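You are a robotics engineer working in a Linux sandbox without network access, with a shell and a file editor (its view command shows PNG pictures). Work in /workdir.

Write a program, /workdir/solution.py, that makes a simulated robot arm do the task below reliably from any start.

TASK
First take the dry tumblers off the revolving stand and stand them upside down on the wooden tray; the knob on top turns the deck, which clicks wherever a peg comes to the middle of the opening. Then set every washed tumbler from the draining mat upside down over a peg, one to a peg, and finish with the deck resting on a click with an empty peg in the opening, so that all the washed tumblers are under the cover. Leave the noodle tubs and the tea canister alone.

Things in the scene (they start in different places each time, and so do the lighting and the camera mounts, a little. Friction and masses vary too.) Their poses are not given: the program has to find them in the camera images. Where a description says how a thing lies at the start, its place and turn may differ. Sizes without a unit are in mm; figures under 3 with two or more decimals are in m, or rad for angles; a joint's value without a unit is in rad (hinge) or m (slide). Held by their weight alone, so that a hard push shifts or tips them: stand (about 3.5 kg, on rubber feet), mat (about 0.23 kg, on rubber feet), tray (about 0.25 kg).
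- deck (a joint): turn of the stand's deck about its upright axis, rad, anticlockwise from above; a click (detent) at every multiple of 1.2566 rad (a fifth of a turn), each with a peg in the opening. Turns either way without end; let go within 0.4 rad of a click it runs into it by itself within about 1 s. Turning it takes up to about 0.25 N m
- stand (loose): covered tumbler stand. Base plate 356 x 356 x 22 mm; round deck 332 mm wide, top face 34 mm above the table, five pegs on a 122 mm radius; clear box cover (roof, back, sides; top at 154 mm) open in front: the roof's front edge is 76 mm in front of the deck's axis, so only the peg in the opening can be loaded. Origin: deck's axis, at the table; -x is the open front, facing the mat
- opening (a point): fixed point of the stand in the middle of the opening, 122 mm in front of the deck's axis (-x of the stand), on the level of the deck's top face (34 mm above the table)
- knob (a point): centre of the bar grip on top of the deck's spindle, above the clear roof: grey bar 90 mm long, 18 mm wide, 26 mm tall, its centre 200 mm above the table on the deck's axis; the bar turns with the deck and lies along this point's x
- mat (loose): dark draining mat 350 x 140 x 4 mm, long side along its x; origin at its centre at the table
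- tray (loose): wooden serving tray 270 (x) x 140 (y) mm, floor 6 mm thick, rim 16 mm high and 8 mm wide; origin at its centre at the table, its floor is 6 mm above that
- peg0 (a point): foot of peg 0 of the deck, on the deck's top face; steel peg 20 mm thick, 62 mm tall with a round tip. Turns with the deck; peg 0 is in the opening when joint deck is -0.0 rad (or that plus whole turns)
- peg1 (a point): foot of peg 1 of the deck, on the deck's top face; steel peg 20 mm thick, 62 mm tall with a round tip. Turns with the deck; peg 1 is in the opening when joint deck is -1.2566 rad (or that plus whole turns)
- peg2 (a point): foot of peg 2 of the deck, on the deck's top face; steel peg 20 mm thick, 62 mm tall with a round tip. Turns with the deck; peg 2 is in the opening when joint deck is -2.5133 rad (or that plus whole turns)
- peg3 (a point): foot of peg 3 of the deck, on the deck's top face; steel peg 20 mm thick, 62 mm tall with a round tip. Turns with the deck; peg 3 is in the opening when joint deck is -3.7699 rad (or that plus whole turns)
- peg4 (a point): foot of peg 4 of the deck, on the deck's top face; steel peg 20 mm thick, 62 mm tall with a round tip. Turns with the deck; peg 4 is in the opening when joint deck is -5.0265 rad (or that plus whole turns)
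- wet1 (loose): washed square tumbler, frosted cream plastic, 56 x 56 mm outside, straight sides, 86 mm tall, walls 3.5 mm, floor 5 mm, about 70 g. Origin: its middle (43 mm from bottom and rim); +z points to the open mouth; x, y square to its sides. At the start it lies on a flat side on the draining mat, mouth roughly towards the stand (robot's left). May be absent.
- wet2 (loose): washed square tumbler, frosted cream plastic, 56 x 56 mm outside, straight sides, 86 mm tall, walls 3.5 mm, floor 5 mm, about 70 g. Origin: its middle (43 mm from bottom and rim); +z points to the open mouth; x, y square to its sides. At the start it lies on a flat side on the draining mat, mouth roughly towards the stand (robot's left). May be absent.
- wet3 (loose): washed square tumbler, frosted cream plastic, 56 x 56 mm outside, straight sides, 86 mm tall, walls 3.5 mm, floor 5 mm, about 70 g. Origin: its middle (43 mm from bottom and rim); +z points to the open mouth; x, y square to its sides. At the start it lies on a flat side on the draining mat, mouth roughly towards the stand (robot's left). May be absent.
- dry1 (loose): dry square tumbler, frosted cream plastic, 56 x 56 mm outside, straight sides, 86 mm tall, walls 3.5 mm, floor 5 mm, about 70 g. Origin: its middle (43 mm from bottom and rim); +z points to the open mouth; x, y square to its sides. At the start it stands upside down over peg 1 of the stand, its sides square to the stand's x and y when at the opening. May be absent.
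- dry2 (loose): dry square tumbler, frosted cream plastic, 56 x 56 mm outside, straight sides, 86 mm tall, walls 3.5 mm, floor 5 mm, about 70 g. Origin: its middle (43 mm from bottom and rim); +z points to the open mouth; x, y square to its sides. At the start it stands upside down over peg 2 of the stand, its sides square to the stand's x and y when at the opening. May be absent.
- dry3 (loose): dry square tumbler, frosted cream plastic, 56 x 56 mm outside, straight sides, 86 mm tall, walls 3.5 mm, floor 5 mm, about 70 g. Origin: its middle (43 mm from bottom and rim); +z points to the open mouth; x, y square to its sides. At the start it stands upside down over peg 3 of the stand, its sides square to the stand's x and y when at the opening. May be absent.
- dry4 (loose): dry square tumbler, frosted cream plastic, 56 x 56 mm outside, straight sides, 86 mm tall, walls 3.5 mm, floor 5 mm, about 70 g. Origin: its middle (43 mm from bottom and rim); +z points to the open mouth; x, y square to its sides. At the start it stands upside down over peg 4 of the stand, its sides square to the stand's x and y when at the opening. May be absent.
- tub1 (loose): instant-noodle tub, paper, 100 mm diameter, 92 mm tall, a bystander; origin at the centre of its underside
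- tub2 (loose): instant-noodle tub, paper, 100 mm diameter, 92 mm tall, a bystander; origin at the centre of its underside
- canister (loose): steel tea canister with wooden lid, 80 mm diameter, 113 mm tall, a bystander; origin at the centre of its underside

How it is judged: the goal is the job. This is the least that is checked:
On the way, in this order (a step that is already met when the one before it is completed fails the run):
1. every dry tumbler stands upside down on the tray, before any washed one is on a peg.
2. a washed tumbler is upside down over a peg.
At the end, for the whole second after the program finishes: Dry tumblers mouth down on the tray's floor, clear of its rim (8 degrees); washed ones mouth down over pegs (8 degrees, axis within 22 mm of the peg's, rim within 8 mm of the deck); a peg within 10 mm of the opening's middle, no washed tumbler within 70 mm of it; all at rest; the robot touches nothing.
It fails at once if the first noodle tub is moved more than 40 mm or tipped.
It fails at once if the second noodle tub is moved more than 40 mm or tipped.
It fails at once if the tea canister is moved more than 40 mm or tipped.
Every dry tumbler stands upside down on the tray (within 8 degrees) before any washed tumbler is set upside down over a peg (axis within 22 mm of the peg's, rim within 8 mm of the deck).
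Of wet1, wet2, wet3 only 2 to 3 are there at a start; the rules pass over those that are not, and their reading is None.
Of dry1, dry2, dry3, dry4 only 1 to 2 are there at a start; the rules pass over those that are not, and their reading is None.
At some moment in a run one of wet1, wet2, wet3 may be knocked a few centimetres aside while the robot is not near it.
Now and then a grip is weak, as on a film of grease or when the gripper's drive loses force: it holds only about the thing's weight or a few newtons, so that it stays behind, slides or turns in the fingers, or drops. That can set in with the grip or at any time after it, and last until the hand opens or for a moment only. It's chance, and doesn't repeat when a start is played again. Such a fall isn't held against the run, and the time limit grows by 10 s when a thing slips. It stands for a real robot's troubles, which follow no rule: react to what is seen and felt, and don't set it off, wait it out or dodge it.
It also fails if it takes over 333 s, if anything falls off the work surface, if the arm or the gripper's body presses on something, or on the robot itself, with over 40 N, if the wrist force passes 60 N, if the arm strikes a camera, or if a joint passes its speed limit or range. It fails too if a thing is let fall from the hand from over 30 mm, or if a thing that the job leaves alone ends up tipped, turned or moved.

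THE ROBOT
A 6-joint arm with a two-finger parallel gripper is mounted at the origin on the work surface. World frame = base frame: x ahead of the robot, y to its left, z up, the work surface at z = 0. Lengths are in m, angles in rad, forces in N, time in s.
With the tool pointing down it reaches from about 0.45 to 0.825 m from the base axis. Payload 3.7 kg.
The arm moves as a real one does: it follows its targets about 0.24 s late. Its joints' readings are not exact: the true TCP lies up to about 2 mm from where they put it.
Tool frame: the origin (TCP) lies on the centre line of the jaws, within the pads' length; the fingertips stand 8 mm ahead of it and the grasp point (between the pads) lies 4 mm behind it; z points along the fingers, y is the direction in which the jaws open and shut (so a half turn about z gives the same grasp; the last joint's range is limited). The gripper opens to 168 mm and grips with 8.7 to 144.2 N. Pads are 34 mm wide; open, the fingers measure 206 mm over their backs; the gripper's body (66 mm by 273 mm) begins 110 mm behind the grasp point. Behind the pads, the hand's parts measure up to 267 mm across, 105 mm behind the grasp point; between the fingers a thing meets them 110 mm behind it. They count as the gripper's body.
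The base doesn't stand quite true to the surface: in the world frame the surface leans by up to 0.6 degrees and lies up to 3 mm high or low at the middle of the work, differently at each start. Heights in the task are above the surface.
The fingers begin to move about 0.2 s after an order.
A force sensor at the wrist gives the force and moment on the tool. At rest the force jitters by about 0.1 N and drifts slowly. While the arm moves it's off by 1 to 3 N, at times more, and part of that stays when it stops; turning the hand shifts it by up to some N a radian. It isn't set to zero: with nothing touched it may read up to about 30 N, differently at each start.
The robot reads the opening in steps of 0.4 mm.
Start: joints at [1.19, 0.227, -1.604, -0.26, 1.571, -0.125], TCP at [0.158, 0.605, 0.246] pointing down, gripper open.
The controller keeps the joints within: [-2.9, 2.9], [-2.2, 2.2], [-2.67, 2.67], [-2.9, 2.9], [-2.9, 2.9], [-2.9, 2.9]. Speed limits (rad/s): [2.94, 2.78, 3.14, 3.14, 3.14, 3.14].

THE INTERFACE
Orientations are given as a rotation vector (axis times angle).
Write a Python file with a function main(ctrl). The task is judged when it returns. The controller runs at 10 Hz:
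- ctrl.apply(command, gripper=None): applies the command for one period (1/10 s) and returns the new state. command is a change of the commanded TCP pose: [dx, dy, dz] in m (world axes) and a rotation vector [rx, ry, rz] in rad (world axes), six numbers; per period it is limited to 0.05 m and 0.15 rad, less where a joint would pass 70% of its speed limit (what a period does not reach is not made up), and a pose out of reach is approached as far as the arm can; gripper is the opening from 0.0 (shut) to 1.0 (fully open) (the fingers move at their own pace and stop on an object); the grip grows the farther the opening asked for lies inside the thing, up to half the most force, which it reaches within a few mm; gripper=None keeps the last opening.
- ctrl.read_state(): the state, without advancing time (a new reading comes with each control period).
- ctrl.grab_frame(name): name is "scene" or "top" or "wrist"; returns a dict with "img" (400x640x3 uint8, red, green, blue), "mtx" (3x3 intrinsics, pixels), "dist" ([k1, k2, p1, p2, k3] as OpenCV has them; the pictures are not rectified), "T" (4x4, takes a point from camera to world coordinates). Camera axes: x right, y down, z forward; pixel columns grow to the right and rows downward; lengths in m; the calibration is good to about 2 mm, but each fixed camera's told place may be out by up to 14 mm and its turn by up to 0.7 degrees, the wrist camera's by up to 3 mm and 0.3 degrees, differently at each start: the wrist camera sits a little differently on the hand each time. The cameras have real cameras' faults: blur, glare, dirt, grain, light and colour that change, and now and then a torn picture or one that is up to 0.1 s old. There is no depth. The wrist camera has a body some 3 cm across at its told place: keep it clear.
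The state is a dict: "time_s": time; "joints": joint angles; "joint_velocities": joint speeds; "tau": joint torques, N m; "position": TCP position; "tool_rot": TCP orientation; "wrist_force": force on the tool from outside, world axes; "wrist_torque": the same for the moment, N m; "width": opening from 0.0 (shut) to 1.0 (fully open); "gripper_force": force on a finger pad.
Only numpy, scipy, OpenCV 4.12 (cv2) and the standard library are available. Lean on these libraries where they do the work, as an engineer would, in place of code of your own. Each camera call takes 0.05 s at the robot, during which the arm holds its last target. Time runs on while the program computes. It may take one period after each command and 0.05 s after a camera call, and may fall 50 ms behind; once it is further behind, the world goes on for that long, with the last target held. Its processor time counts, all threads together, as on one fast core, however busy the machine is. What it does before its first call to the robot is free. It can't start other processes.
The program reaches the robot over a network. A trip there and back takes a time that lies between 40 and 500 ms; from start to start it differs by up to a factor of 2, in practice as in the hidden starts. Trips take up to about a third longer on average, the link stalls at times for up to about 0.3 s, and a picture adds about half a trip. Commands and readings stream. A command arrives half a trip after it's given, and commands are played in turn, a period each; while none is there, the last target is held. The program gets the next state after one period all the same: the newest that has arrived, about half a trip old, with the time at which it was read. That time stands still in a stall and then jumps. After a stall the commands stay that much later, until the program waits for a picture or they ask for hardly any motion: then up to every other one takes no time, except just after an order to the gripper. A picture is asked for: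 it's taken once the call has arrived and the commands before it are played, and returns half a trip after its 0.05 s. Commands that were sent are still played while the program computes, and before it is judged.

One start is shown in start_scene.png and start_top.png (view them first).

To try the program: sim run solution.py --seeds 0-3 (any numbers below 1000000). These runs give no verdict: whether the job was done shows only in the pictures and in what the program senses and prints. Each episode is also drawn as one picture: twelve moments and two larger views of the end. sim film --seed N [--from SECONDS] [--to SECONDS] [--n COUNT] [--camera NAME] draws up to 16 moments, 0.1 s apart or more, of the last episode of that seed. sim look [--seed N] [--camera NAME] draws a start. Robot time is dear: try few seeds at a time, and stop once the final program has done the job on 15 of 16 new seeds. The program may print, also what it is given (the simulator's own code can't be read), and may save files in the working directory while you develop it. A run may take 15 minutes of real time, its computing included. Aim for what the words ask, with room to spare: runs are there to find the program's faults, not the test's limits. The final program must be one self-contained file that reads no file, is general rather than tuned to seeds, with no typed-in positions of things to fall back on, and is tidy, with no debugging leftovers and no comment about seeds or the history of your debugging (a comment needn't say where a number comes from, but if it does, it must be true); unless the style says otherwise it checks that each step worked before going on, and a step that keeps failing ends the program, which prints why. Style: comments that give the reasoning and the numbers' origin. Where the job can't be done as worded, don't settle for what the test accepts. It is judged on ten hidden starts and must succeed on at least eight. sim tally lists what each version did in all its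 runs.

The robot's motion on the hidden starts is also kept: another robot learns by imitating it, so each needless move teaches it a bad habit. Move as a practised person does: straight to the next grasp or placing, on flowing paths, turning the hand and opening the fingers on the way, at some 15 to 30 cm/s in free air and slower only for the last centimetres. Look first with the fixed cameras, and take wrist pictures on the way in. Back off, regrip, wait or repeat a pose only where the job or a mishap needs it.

View /workdir/start_scene.png

View /workdir/start_top.png

```bash
cd /workdir; ls -la; sim --help; nproc; python3 -c "import cv2,scipy,numpy;print(cv2.__version__,scipy.__version__,numpy.__version__)"; python3 -c "import matplotlib"
```

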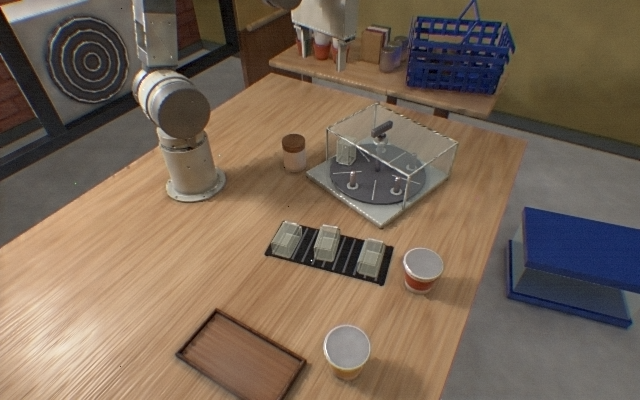

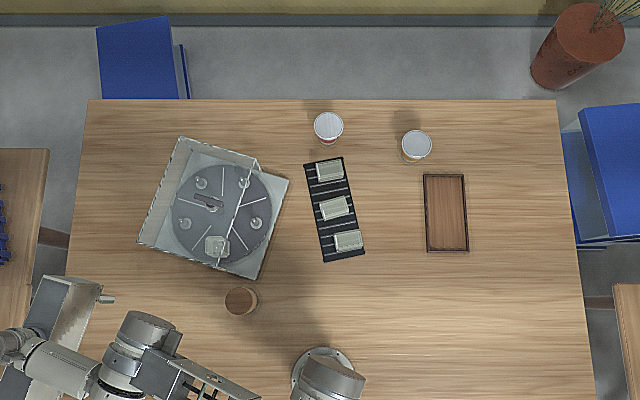

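```text
total 848
drwxr-xr-x  3 agent agent   4096 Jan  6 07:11 .
drwxr-xr-x 23 root  root    4096 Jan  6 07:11 ..
drwxr-xr-x  2 agent agent   4096 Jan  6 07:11 pics
-rw-r--r--  1 agent agent 400720 Jan  1  1970 start_scene.png
-rw-r--r--  1 agent agent 453602 Jan  1  1970 start_top.png
usage: sim [-h] {run,look,film,tally} ...

positional arguments:
  {run,look,film,tally}

options:
  -h, --help            show this help message and exit
4
4.12.0 1.16.1 2.3.5
Traceback (most recent call last):
  File "<string>", line 1, in <module>
    import matplotlib
ModuleNotFoundError: No module named 'matplotlib'
```

```bash
cd /workdir; for c in run look film tally; do sim $c --help; done; ls pics; time sim look --seed 1; sim look --seed 1 --camera wrist; ls pics
```

```text
usage: sim run [-h] [--seeds SEEDS] [--film] program

positional arguments:
  program

options:
  -h, --help     show this help message and exit
  --seeds SEEDS
  --film
usage: sim look [-h] [--seed SEED] [--camera CAMERA]

options:
  -h, --help       show this help message and exit
  --seed SEED
  --camera CAMERA
usage: sim film [-h] [--seed SEED] [--from START] [--to STOP] [--n N]
                [--camera CAMERA]

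options:
  -h, --help       show this help message and exit
  --seed SEED
  --from START
  --to STOP
  --n N
  --camera CAMERA
usage: sim tally [-h] [program]

positional arguments:
  program

options:
  -h, --help  show this help message and exit
picture: /workdir/pics/look_1.png
picture: /workdir/pics/look_2.png
look_1.png
look_2.png

real	0m2.604s
user	0m0.030s
sys	0m0.007s
```

View /workdir/pics/look_1.png

View /workdir/pics/look_2.png

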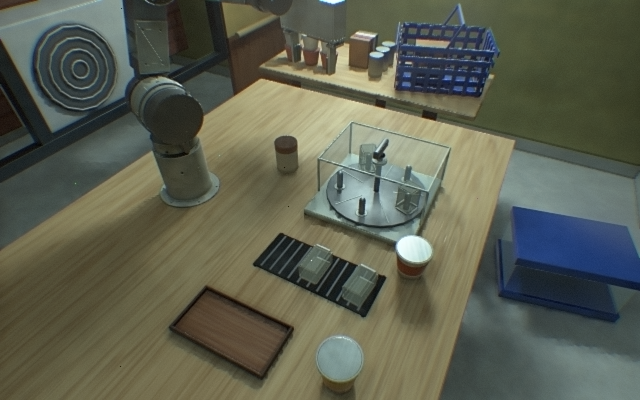

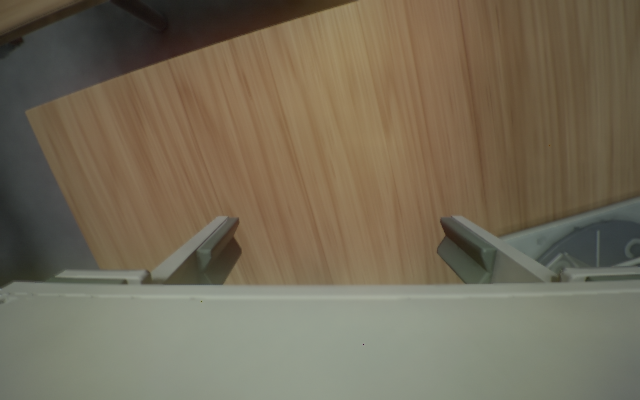

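```bash
cd /workdir; mkdir -p dev data; cat > dev/probe0.py <<'E'
import pickle, time, os, numpy as np
def main(ctrl):
    s=ctrl.read_state()
    fr={n:[ctrl.grab_frame(n) for _ in range(3 if n!='wrist' else 1)] for n in ('top','scene','wrist')}
    s2=ctrl.apply([0]*6)
    np.set_printoptions(precision=4,suppress=True)
    print(s,s2['time_s'])
    for n in fr: print(n,fr[n][0]['mtx'],fr[n][0]['dist'],fr[n][0]['T'],sep='\n')
    pickle.dump((s,fr),open('data/start_%d.pkl'%(time.time_ns()),'wb'))
E
sim run dev/probe0.py --seeds 0-1; ls data pics
```

```text
seed 0: ran (2.38 s)
  peaks (forces smoothed over 0.04 s; joint_speed as a share of its limit): {'wrist_N': 0.03, 'joint_speed': 0.0}
  printed:
    {'time_s': 0.0, 'joints': array([ 1.1899,  0.2266, -1.6042, -0.2595,  1.5708, -0.1252]), 'joint_velocities': array([ 0.0006, -0.0003, -0.0004, -0.0002, -0.0004,  0.    ]), 'tau': array([ -0.0405, -50.0149,  37.0005,  -8.782 ,  -0.0282,   0.0054]), 'position': array([0.1581, 0.6045, 0.2464]), 'tool_rot': array([ 2.4864,  1.9198, -0.0007]), 'wrist_force': array([ 2.7826,  5.3114, -8.8942]), 'wrist_torque': array([ 0.1376, -0.1678, -0.0564]), 'gripper_force': 0.0, 'width': 1.0000476133793597} 1.0167
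    top
    [[426.07    0.    319.585]
     [  0.    426.07  199.695]
     [  0.      0.      1.   ]]
    [0. 0. 0. 0. 0.]
    [[-0.0278 -0.9743  0.2234  0.2524]
     [-0.9996  0.029   0.002  -0.0046]
     [-0.0084 -0.2232 -0.9747  1.404 ]
     [ 0.      0.      0.      1.    ]]
    scene
    [[387.76   0.   327.84]
     [  0.   387.22 204.24]
     [  0.     0.     1.  ]]
    [0. 0. 0. 0. 0.]
    [[ 0.8846  0.3237 -0.3357  0.8929]
     [ 0.4663 -0.6113  0.6395 -0.6872]
     [ 0.0018 -0.7222 -0.6917  0.9001]
     [ 0.      0.      0.      1.    ]]
    wrist
    [[278.1111   0.     319.5   ]
     [  0.     282.0556 199.5   ]
     [  0.       0.       1.    ]]
    [-0.0428 -0.001   0.      0.      0.    ]
    [[ 0.9676 -0.2438 -0.065   0.1613]
     [-0.2523 -0.9349 -0.2497  0.6934]
     [ 0.0001  0.258  -0.9661  0.4573]
     [ 0.      0.      0.      1.    ]]
seed 1: ran (2.39 s)
  peaks (forces smoothed over 0.04 s; joint_speed as a share of its limit): {'wrist_N': 0.04, 'joint_speed': 0.0}
  printed:
    {'time_s': 0.0, 'joints': array([ 1.1899,  0.2266, -1.6042, -0.2595,  1.5708, -0.1251]), 'joint_velocities': array([-0.0002,  0.    , -0.0004, -0.0001,  0.0006,  0.0006]), 'tau': array([ -0.3722, -49.6908,  37.0938,  -8.8088,  -0.0328,   0.0125]), 'position': array([0.1581, 0.6045, 0.2463]), 'tool_rot': array([ 2.4864,  1.9198, -0.0007]), 'wrist_force': array([ 0.7808, -5.0897, -2.2942]), 'wrist_torque': array([-0.0513,  0.0211, -0.0532]), 'gripper_force': 0.0, 'width': 1.0000476133793597} 1.0333
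    top
    [[426.07    0.    319.585]
     [  0.    426.07  199.695]
     [  0.      0.      1.   ]]
    [0. 0. 0. 0. 0.]
    [[-0.0362 -0.9742  0.2227  0.2365]
     [-0.9992  0.0385  0.0059  0.0176]
     [-0.0143 -0.2223 -0.9749  1.4184]
     [ 0.      0.      0.      1.    ]]
    scene
    [[387.76   0.   327.84]
     [  0.   387.22 204.24]
     [  0.     0.     1.  ]]
    [0. 0. 0. 0. 0.]
    [[ 0.8866  0.3093 -0.344   0.906 ]
     [ 0.4626 -0.5897  0.662  -0.7008]
     [ 0.0018 -0.7461 -0.6659  0.8525]
     [ 0.      0.      0.      1.    ]]
    wrist
    [[278.1111   0.     319.5   ]
     [  0.     282.0556 199.5   ]
     [  0.       0.       1.    ]]
    [-0.0428 -0.001   0.      0.      0.    ]
    [[ 0.9676 -0.2438 -0.065   0.1613]
     [-0.2523 -0.9349 -0.2497  0.6934]
     [ 0.0001  0.258  -0.9661  0.4573]
     [ 0.      0.      0.      1.    ]]
seed 0 drawn, picture: /workdir/pics/film_2_0.png
seed 1 drawn, picture: /workdir/pics/film_2_1.png
2 run
data:
start_1799219575375377643.pkl
start_1799219575845808015.pkl

pics:
film_2_0.png
film_2_1.png
look_1.png
look_2.png
```

```bash
cd /workdir; sed -i '/print(/d' dev/probe0.py; sim run dev/probe0.py --seeds 2-15 >/dev/null; ls data | wc -l
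cat > dev/mont.py <<'E'
import pickle,glob,cv2,numpy as np
fs=sorted(glob.glob('data/start_*.pkl'))
ims=[];ims2=[]
for i,f in enumerate(fs):
    s,fr=pickle.load(open(f,'rb'))
    ims.append(cv2.putText(fr['top'][0]['img'][70:370,90:550,::-1].copy(),str(i),(5,20),0,.7,(0,0,255),2))
    ims2.append(cv2.putText(fr['scene'][0]['img'][80:400,100:560,::-1].copy(),str(i),(5,20),0,.7,(0,0,255),2))
for n,I in (('a',ims),('b',ims2)):
    cv2.imwrite('pics/m%s.png'%n,np.vstack([np.hstack(I[r*4:r*4+4]) for r in range(4)]))
E
python3 dev/mont.py
```

View /workdir/pics/ma.png

View /workdir/pics/mb.png

```text
16
```

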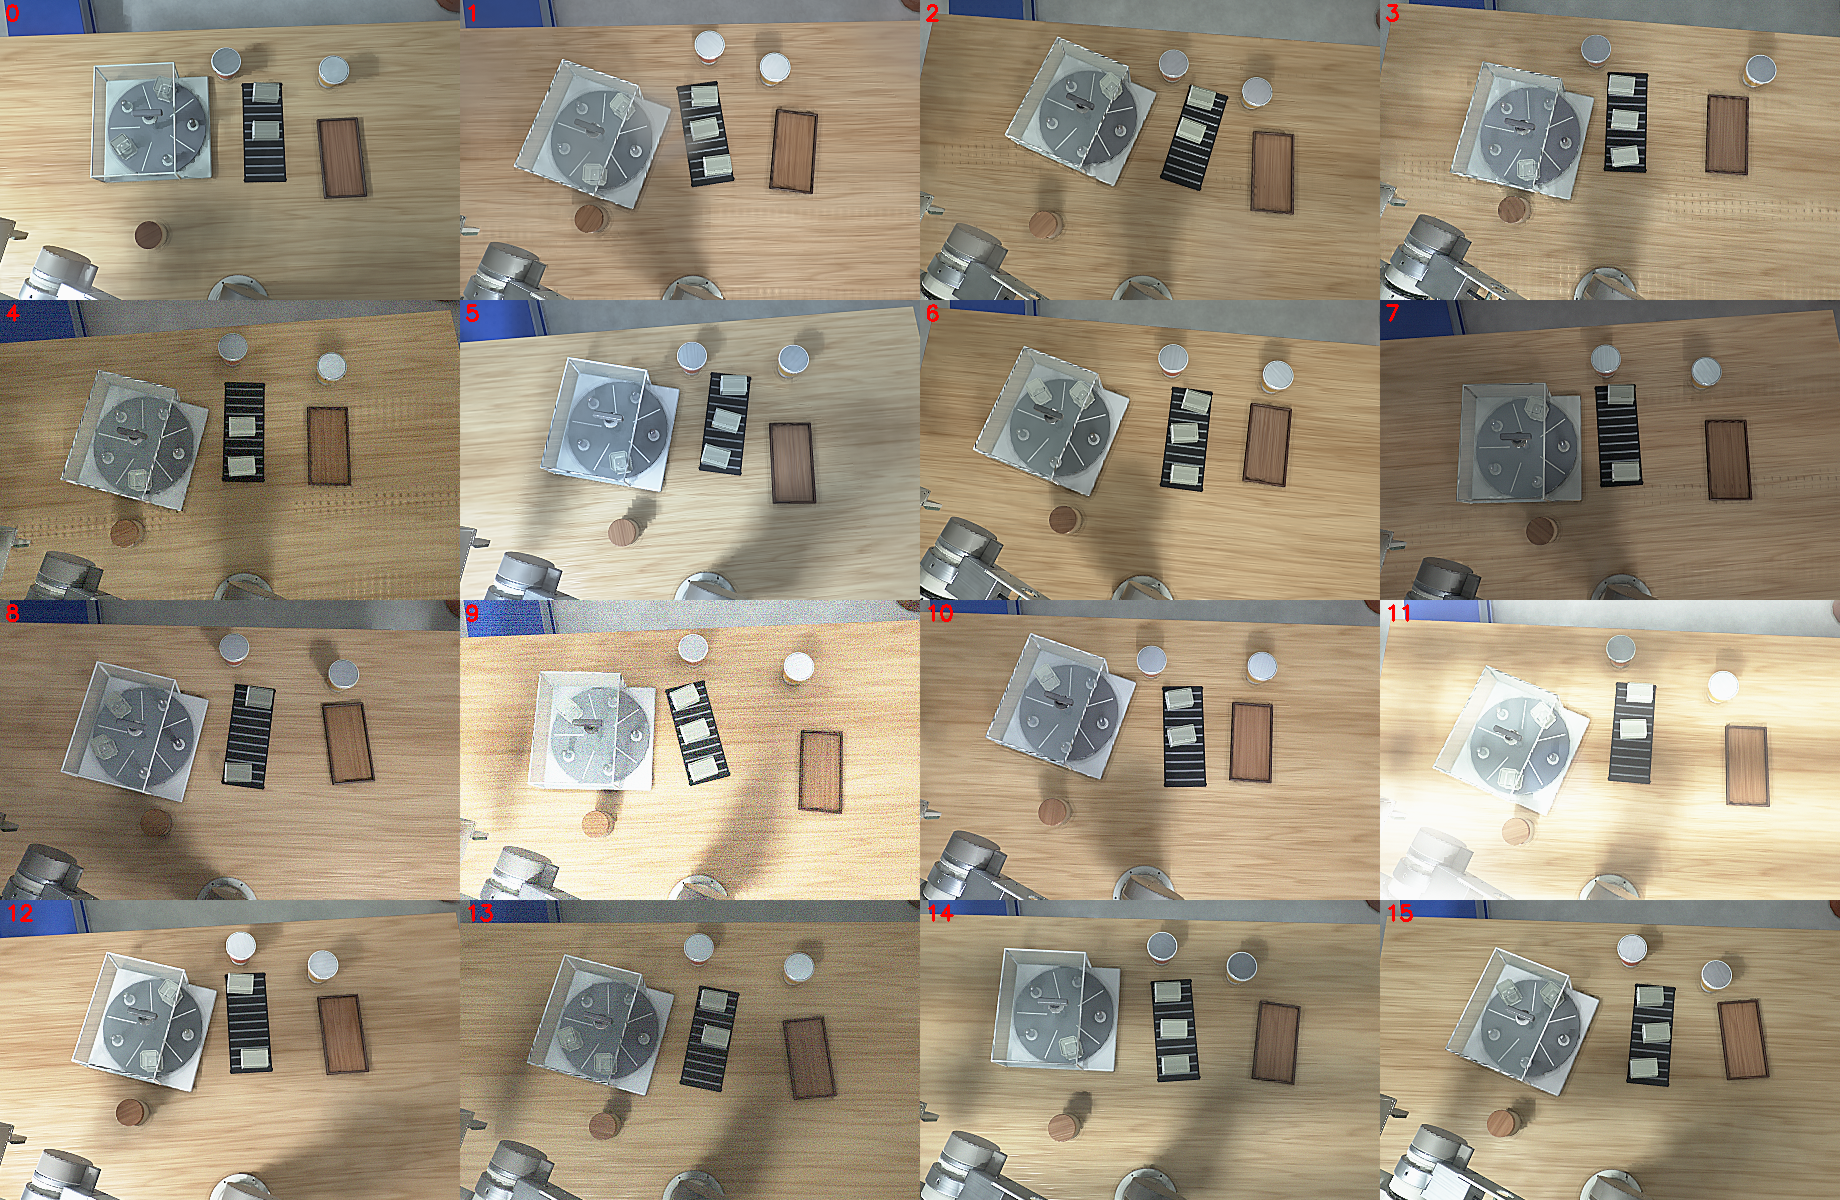

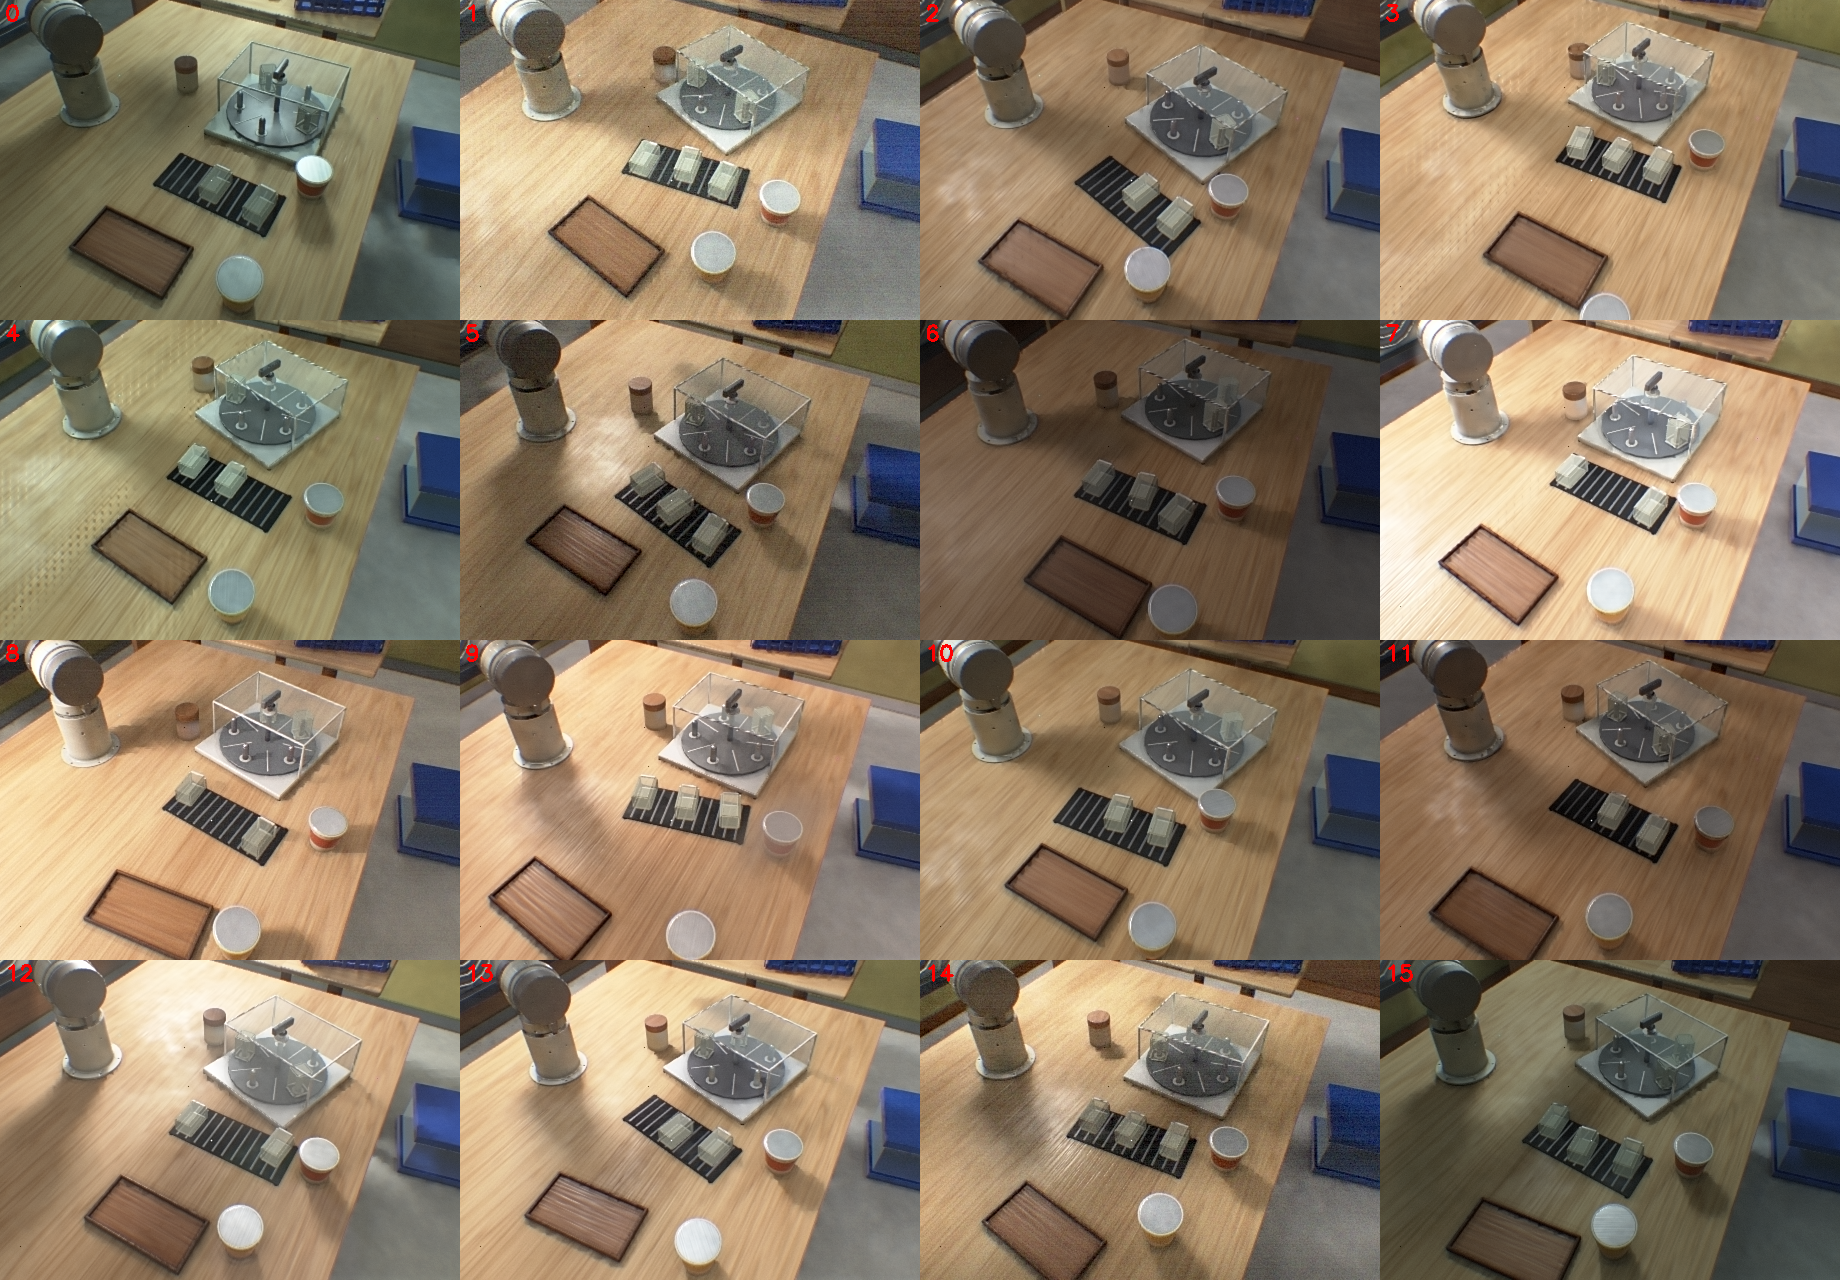

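```bash
cd /workdir; cat > dev/z.py <<'E'
import pickle,glob,cv2,numpy as np
fs=sorted(glob.glob('data/start_*.pkl'))
o=[]
for i in (1,11):
    s,fr=pickle.load(open(fs[i],'rb'))
    a=fr['top'][0]['img'][110:290,130:370,::-1]; b=fr['scene'][0]['img'][100:280,240:480,::-1]
    o.append(np.hstack([cv2.resize(x,None,fx=4,fy=4,interpolation=cv2.INTER_CUBIC) for x in (a,b)]))
cv2.imwrite('pics/z.png',np.vstack(o))
E
python3 dev/z.py
cat > dev/probe1.py <<'E'
import pickle, time, os, numpy as np
from scipy.spatial.transform import Rotation as R
def main(ctrl):
    s=ctrl.read_state(); log=[]; frames=[]
    p=np.array(s['position']); r=R.from_rotvec(s['tool_rot'])
    def shot():
        frames.append((ctrl.read_state(),{n:ctrl.grab_frame(n) for n in ('wrist','top','scene')}))
    def ori(yaw,tilt=0,spin=0):
        return R.from_euler('z',yaw,degrees=True)*R.from_euler('y',180-tilt,degrees=True)*R.from_euler('z',spin,degrees=True)
    def go(q,rr,n,g=None,hold=8):
        nonlocal p,r
        p0,r0=p.copy(),r; dv=(rr*r0.inv()).as_rotvec()
        for i in range(1,n+1+hold):
            u=min(1,i/n);u=u*u*(3-2*u)
            pn=p0+(np.array(q)-p0)*u; rn=R.from_rotvec(dv*u)*r0
            s=ctrl.apply(np.r_[pn-p,(rn*r.inv()).as_rotvec()],g); p,r=pn,rn
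            log.append((p.copy(),r.as_rotvec(),g,s))
        shot()
    shot()
    go([.40,.50,.36],ori(-105),20)
    go([.56,.30,.33],ori(-100),20,.3)
    go([.56,.30,.27],ori(-10),20,.3)
    go([.56,.12,.27],ori(80),20,.5)
    go([.56,.0,.2],ori(90,45),20,.5)
    go([.56,-.02,.14],ori(90,45),10,.5)
    go([.56,.0,.25],ori(90,45,-90),20,.5)
    go([.56,.08,.25],ori(90,45,-179),20,.5)
    go([.56,-.3,.25],ori(-90),25,0)
    pickle.dump((log,frames),open('data/probe1.pkl','wb'))
    np.set_printoptions(precision=3,suppress=True)
    for s,_ in frames: print(s['time_s'],s['joints'],s['position'],s['wrist_force'])
E
sim run dev/probe1.py --seeds 1
```

View /workdir/pics/z.png

```text
seed 1: ran (30.27 s)
  peaks (forces smoothed over 0.04 s; joint_speed as a share of its limit): {'wrist_N': 2.99, 'joint_speed': 0.69}
  printed:
    0.0 [ 1.19   0.227 -1.604 -0.26   1.571 -0.125] [0.158 0.605 0.246] [ 0.781 -5.09  -2.294]
    3.1917 [ 0.774  0.245 -1.23   0.096  1.571 -0.535] [0.4  0.5  0.36] [ 0.833 -4.936 -2.493]
    6.4083 [ 0.369  0.225 -1.347 -0.001  1.571 -1.028] [0.56 0.3  0.33] [ 0.595 -4.882 -2.241]
    9.625 [ 0.369  0.242 -1.51  -0.181  1.571 -2.598] [0.56 0.3  0.27] [ 0.933 -4.043 -2.093]
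    12.825 [ 0.98  -0.023 -1.853 -0.25   1.236 -2.899] [0.316 0.432 0.27 ] [ 0.124 -3.54  -2.237]
    16.0583 [ 0.862 -0.047 -2.673 -1.653  1.61  -2.899] [0.262 0.443 0.238] [ 0.015 -4.403 -2.397]
    18.3 [ 0.857  0.296 -2.671 -1.985  1.606 -2.899] [0.27  0.447 0.182] [ 0.335 -4.116 -2.066]
    21.5583 [ 2.24   0.594 -2.672 -2.283  0.409 -2.899] [-0.093  0.444  0.29 ] [-0.31  -4.433 -2.575]
    24.7917 [ 2.848  0.188 -2.345 -0.155 -0.079 -2.212] [-0.342  0.34   0.221] [ 0.056 -4.701 -3.263]
    28.5083 [ 2.899 -0.273 -2.43  -0.297  0.647 -2.899] [-0.299  0.245  0.209] [ 0.097 -5.122 -2.799]
seed 1 drawn, picture: /workdir/pics/film_17_1.png
1 run
```

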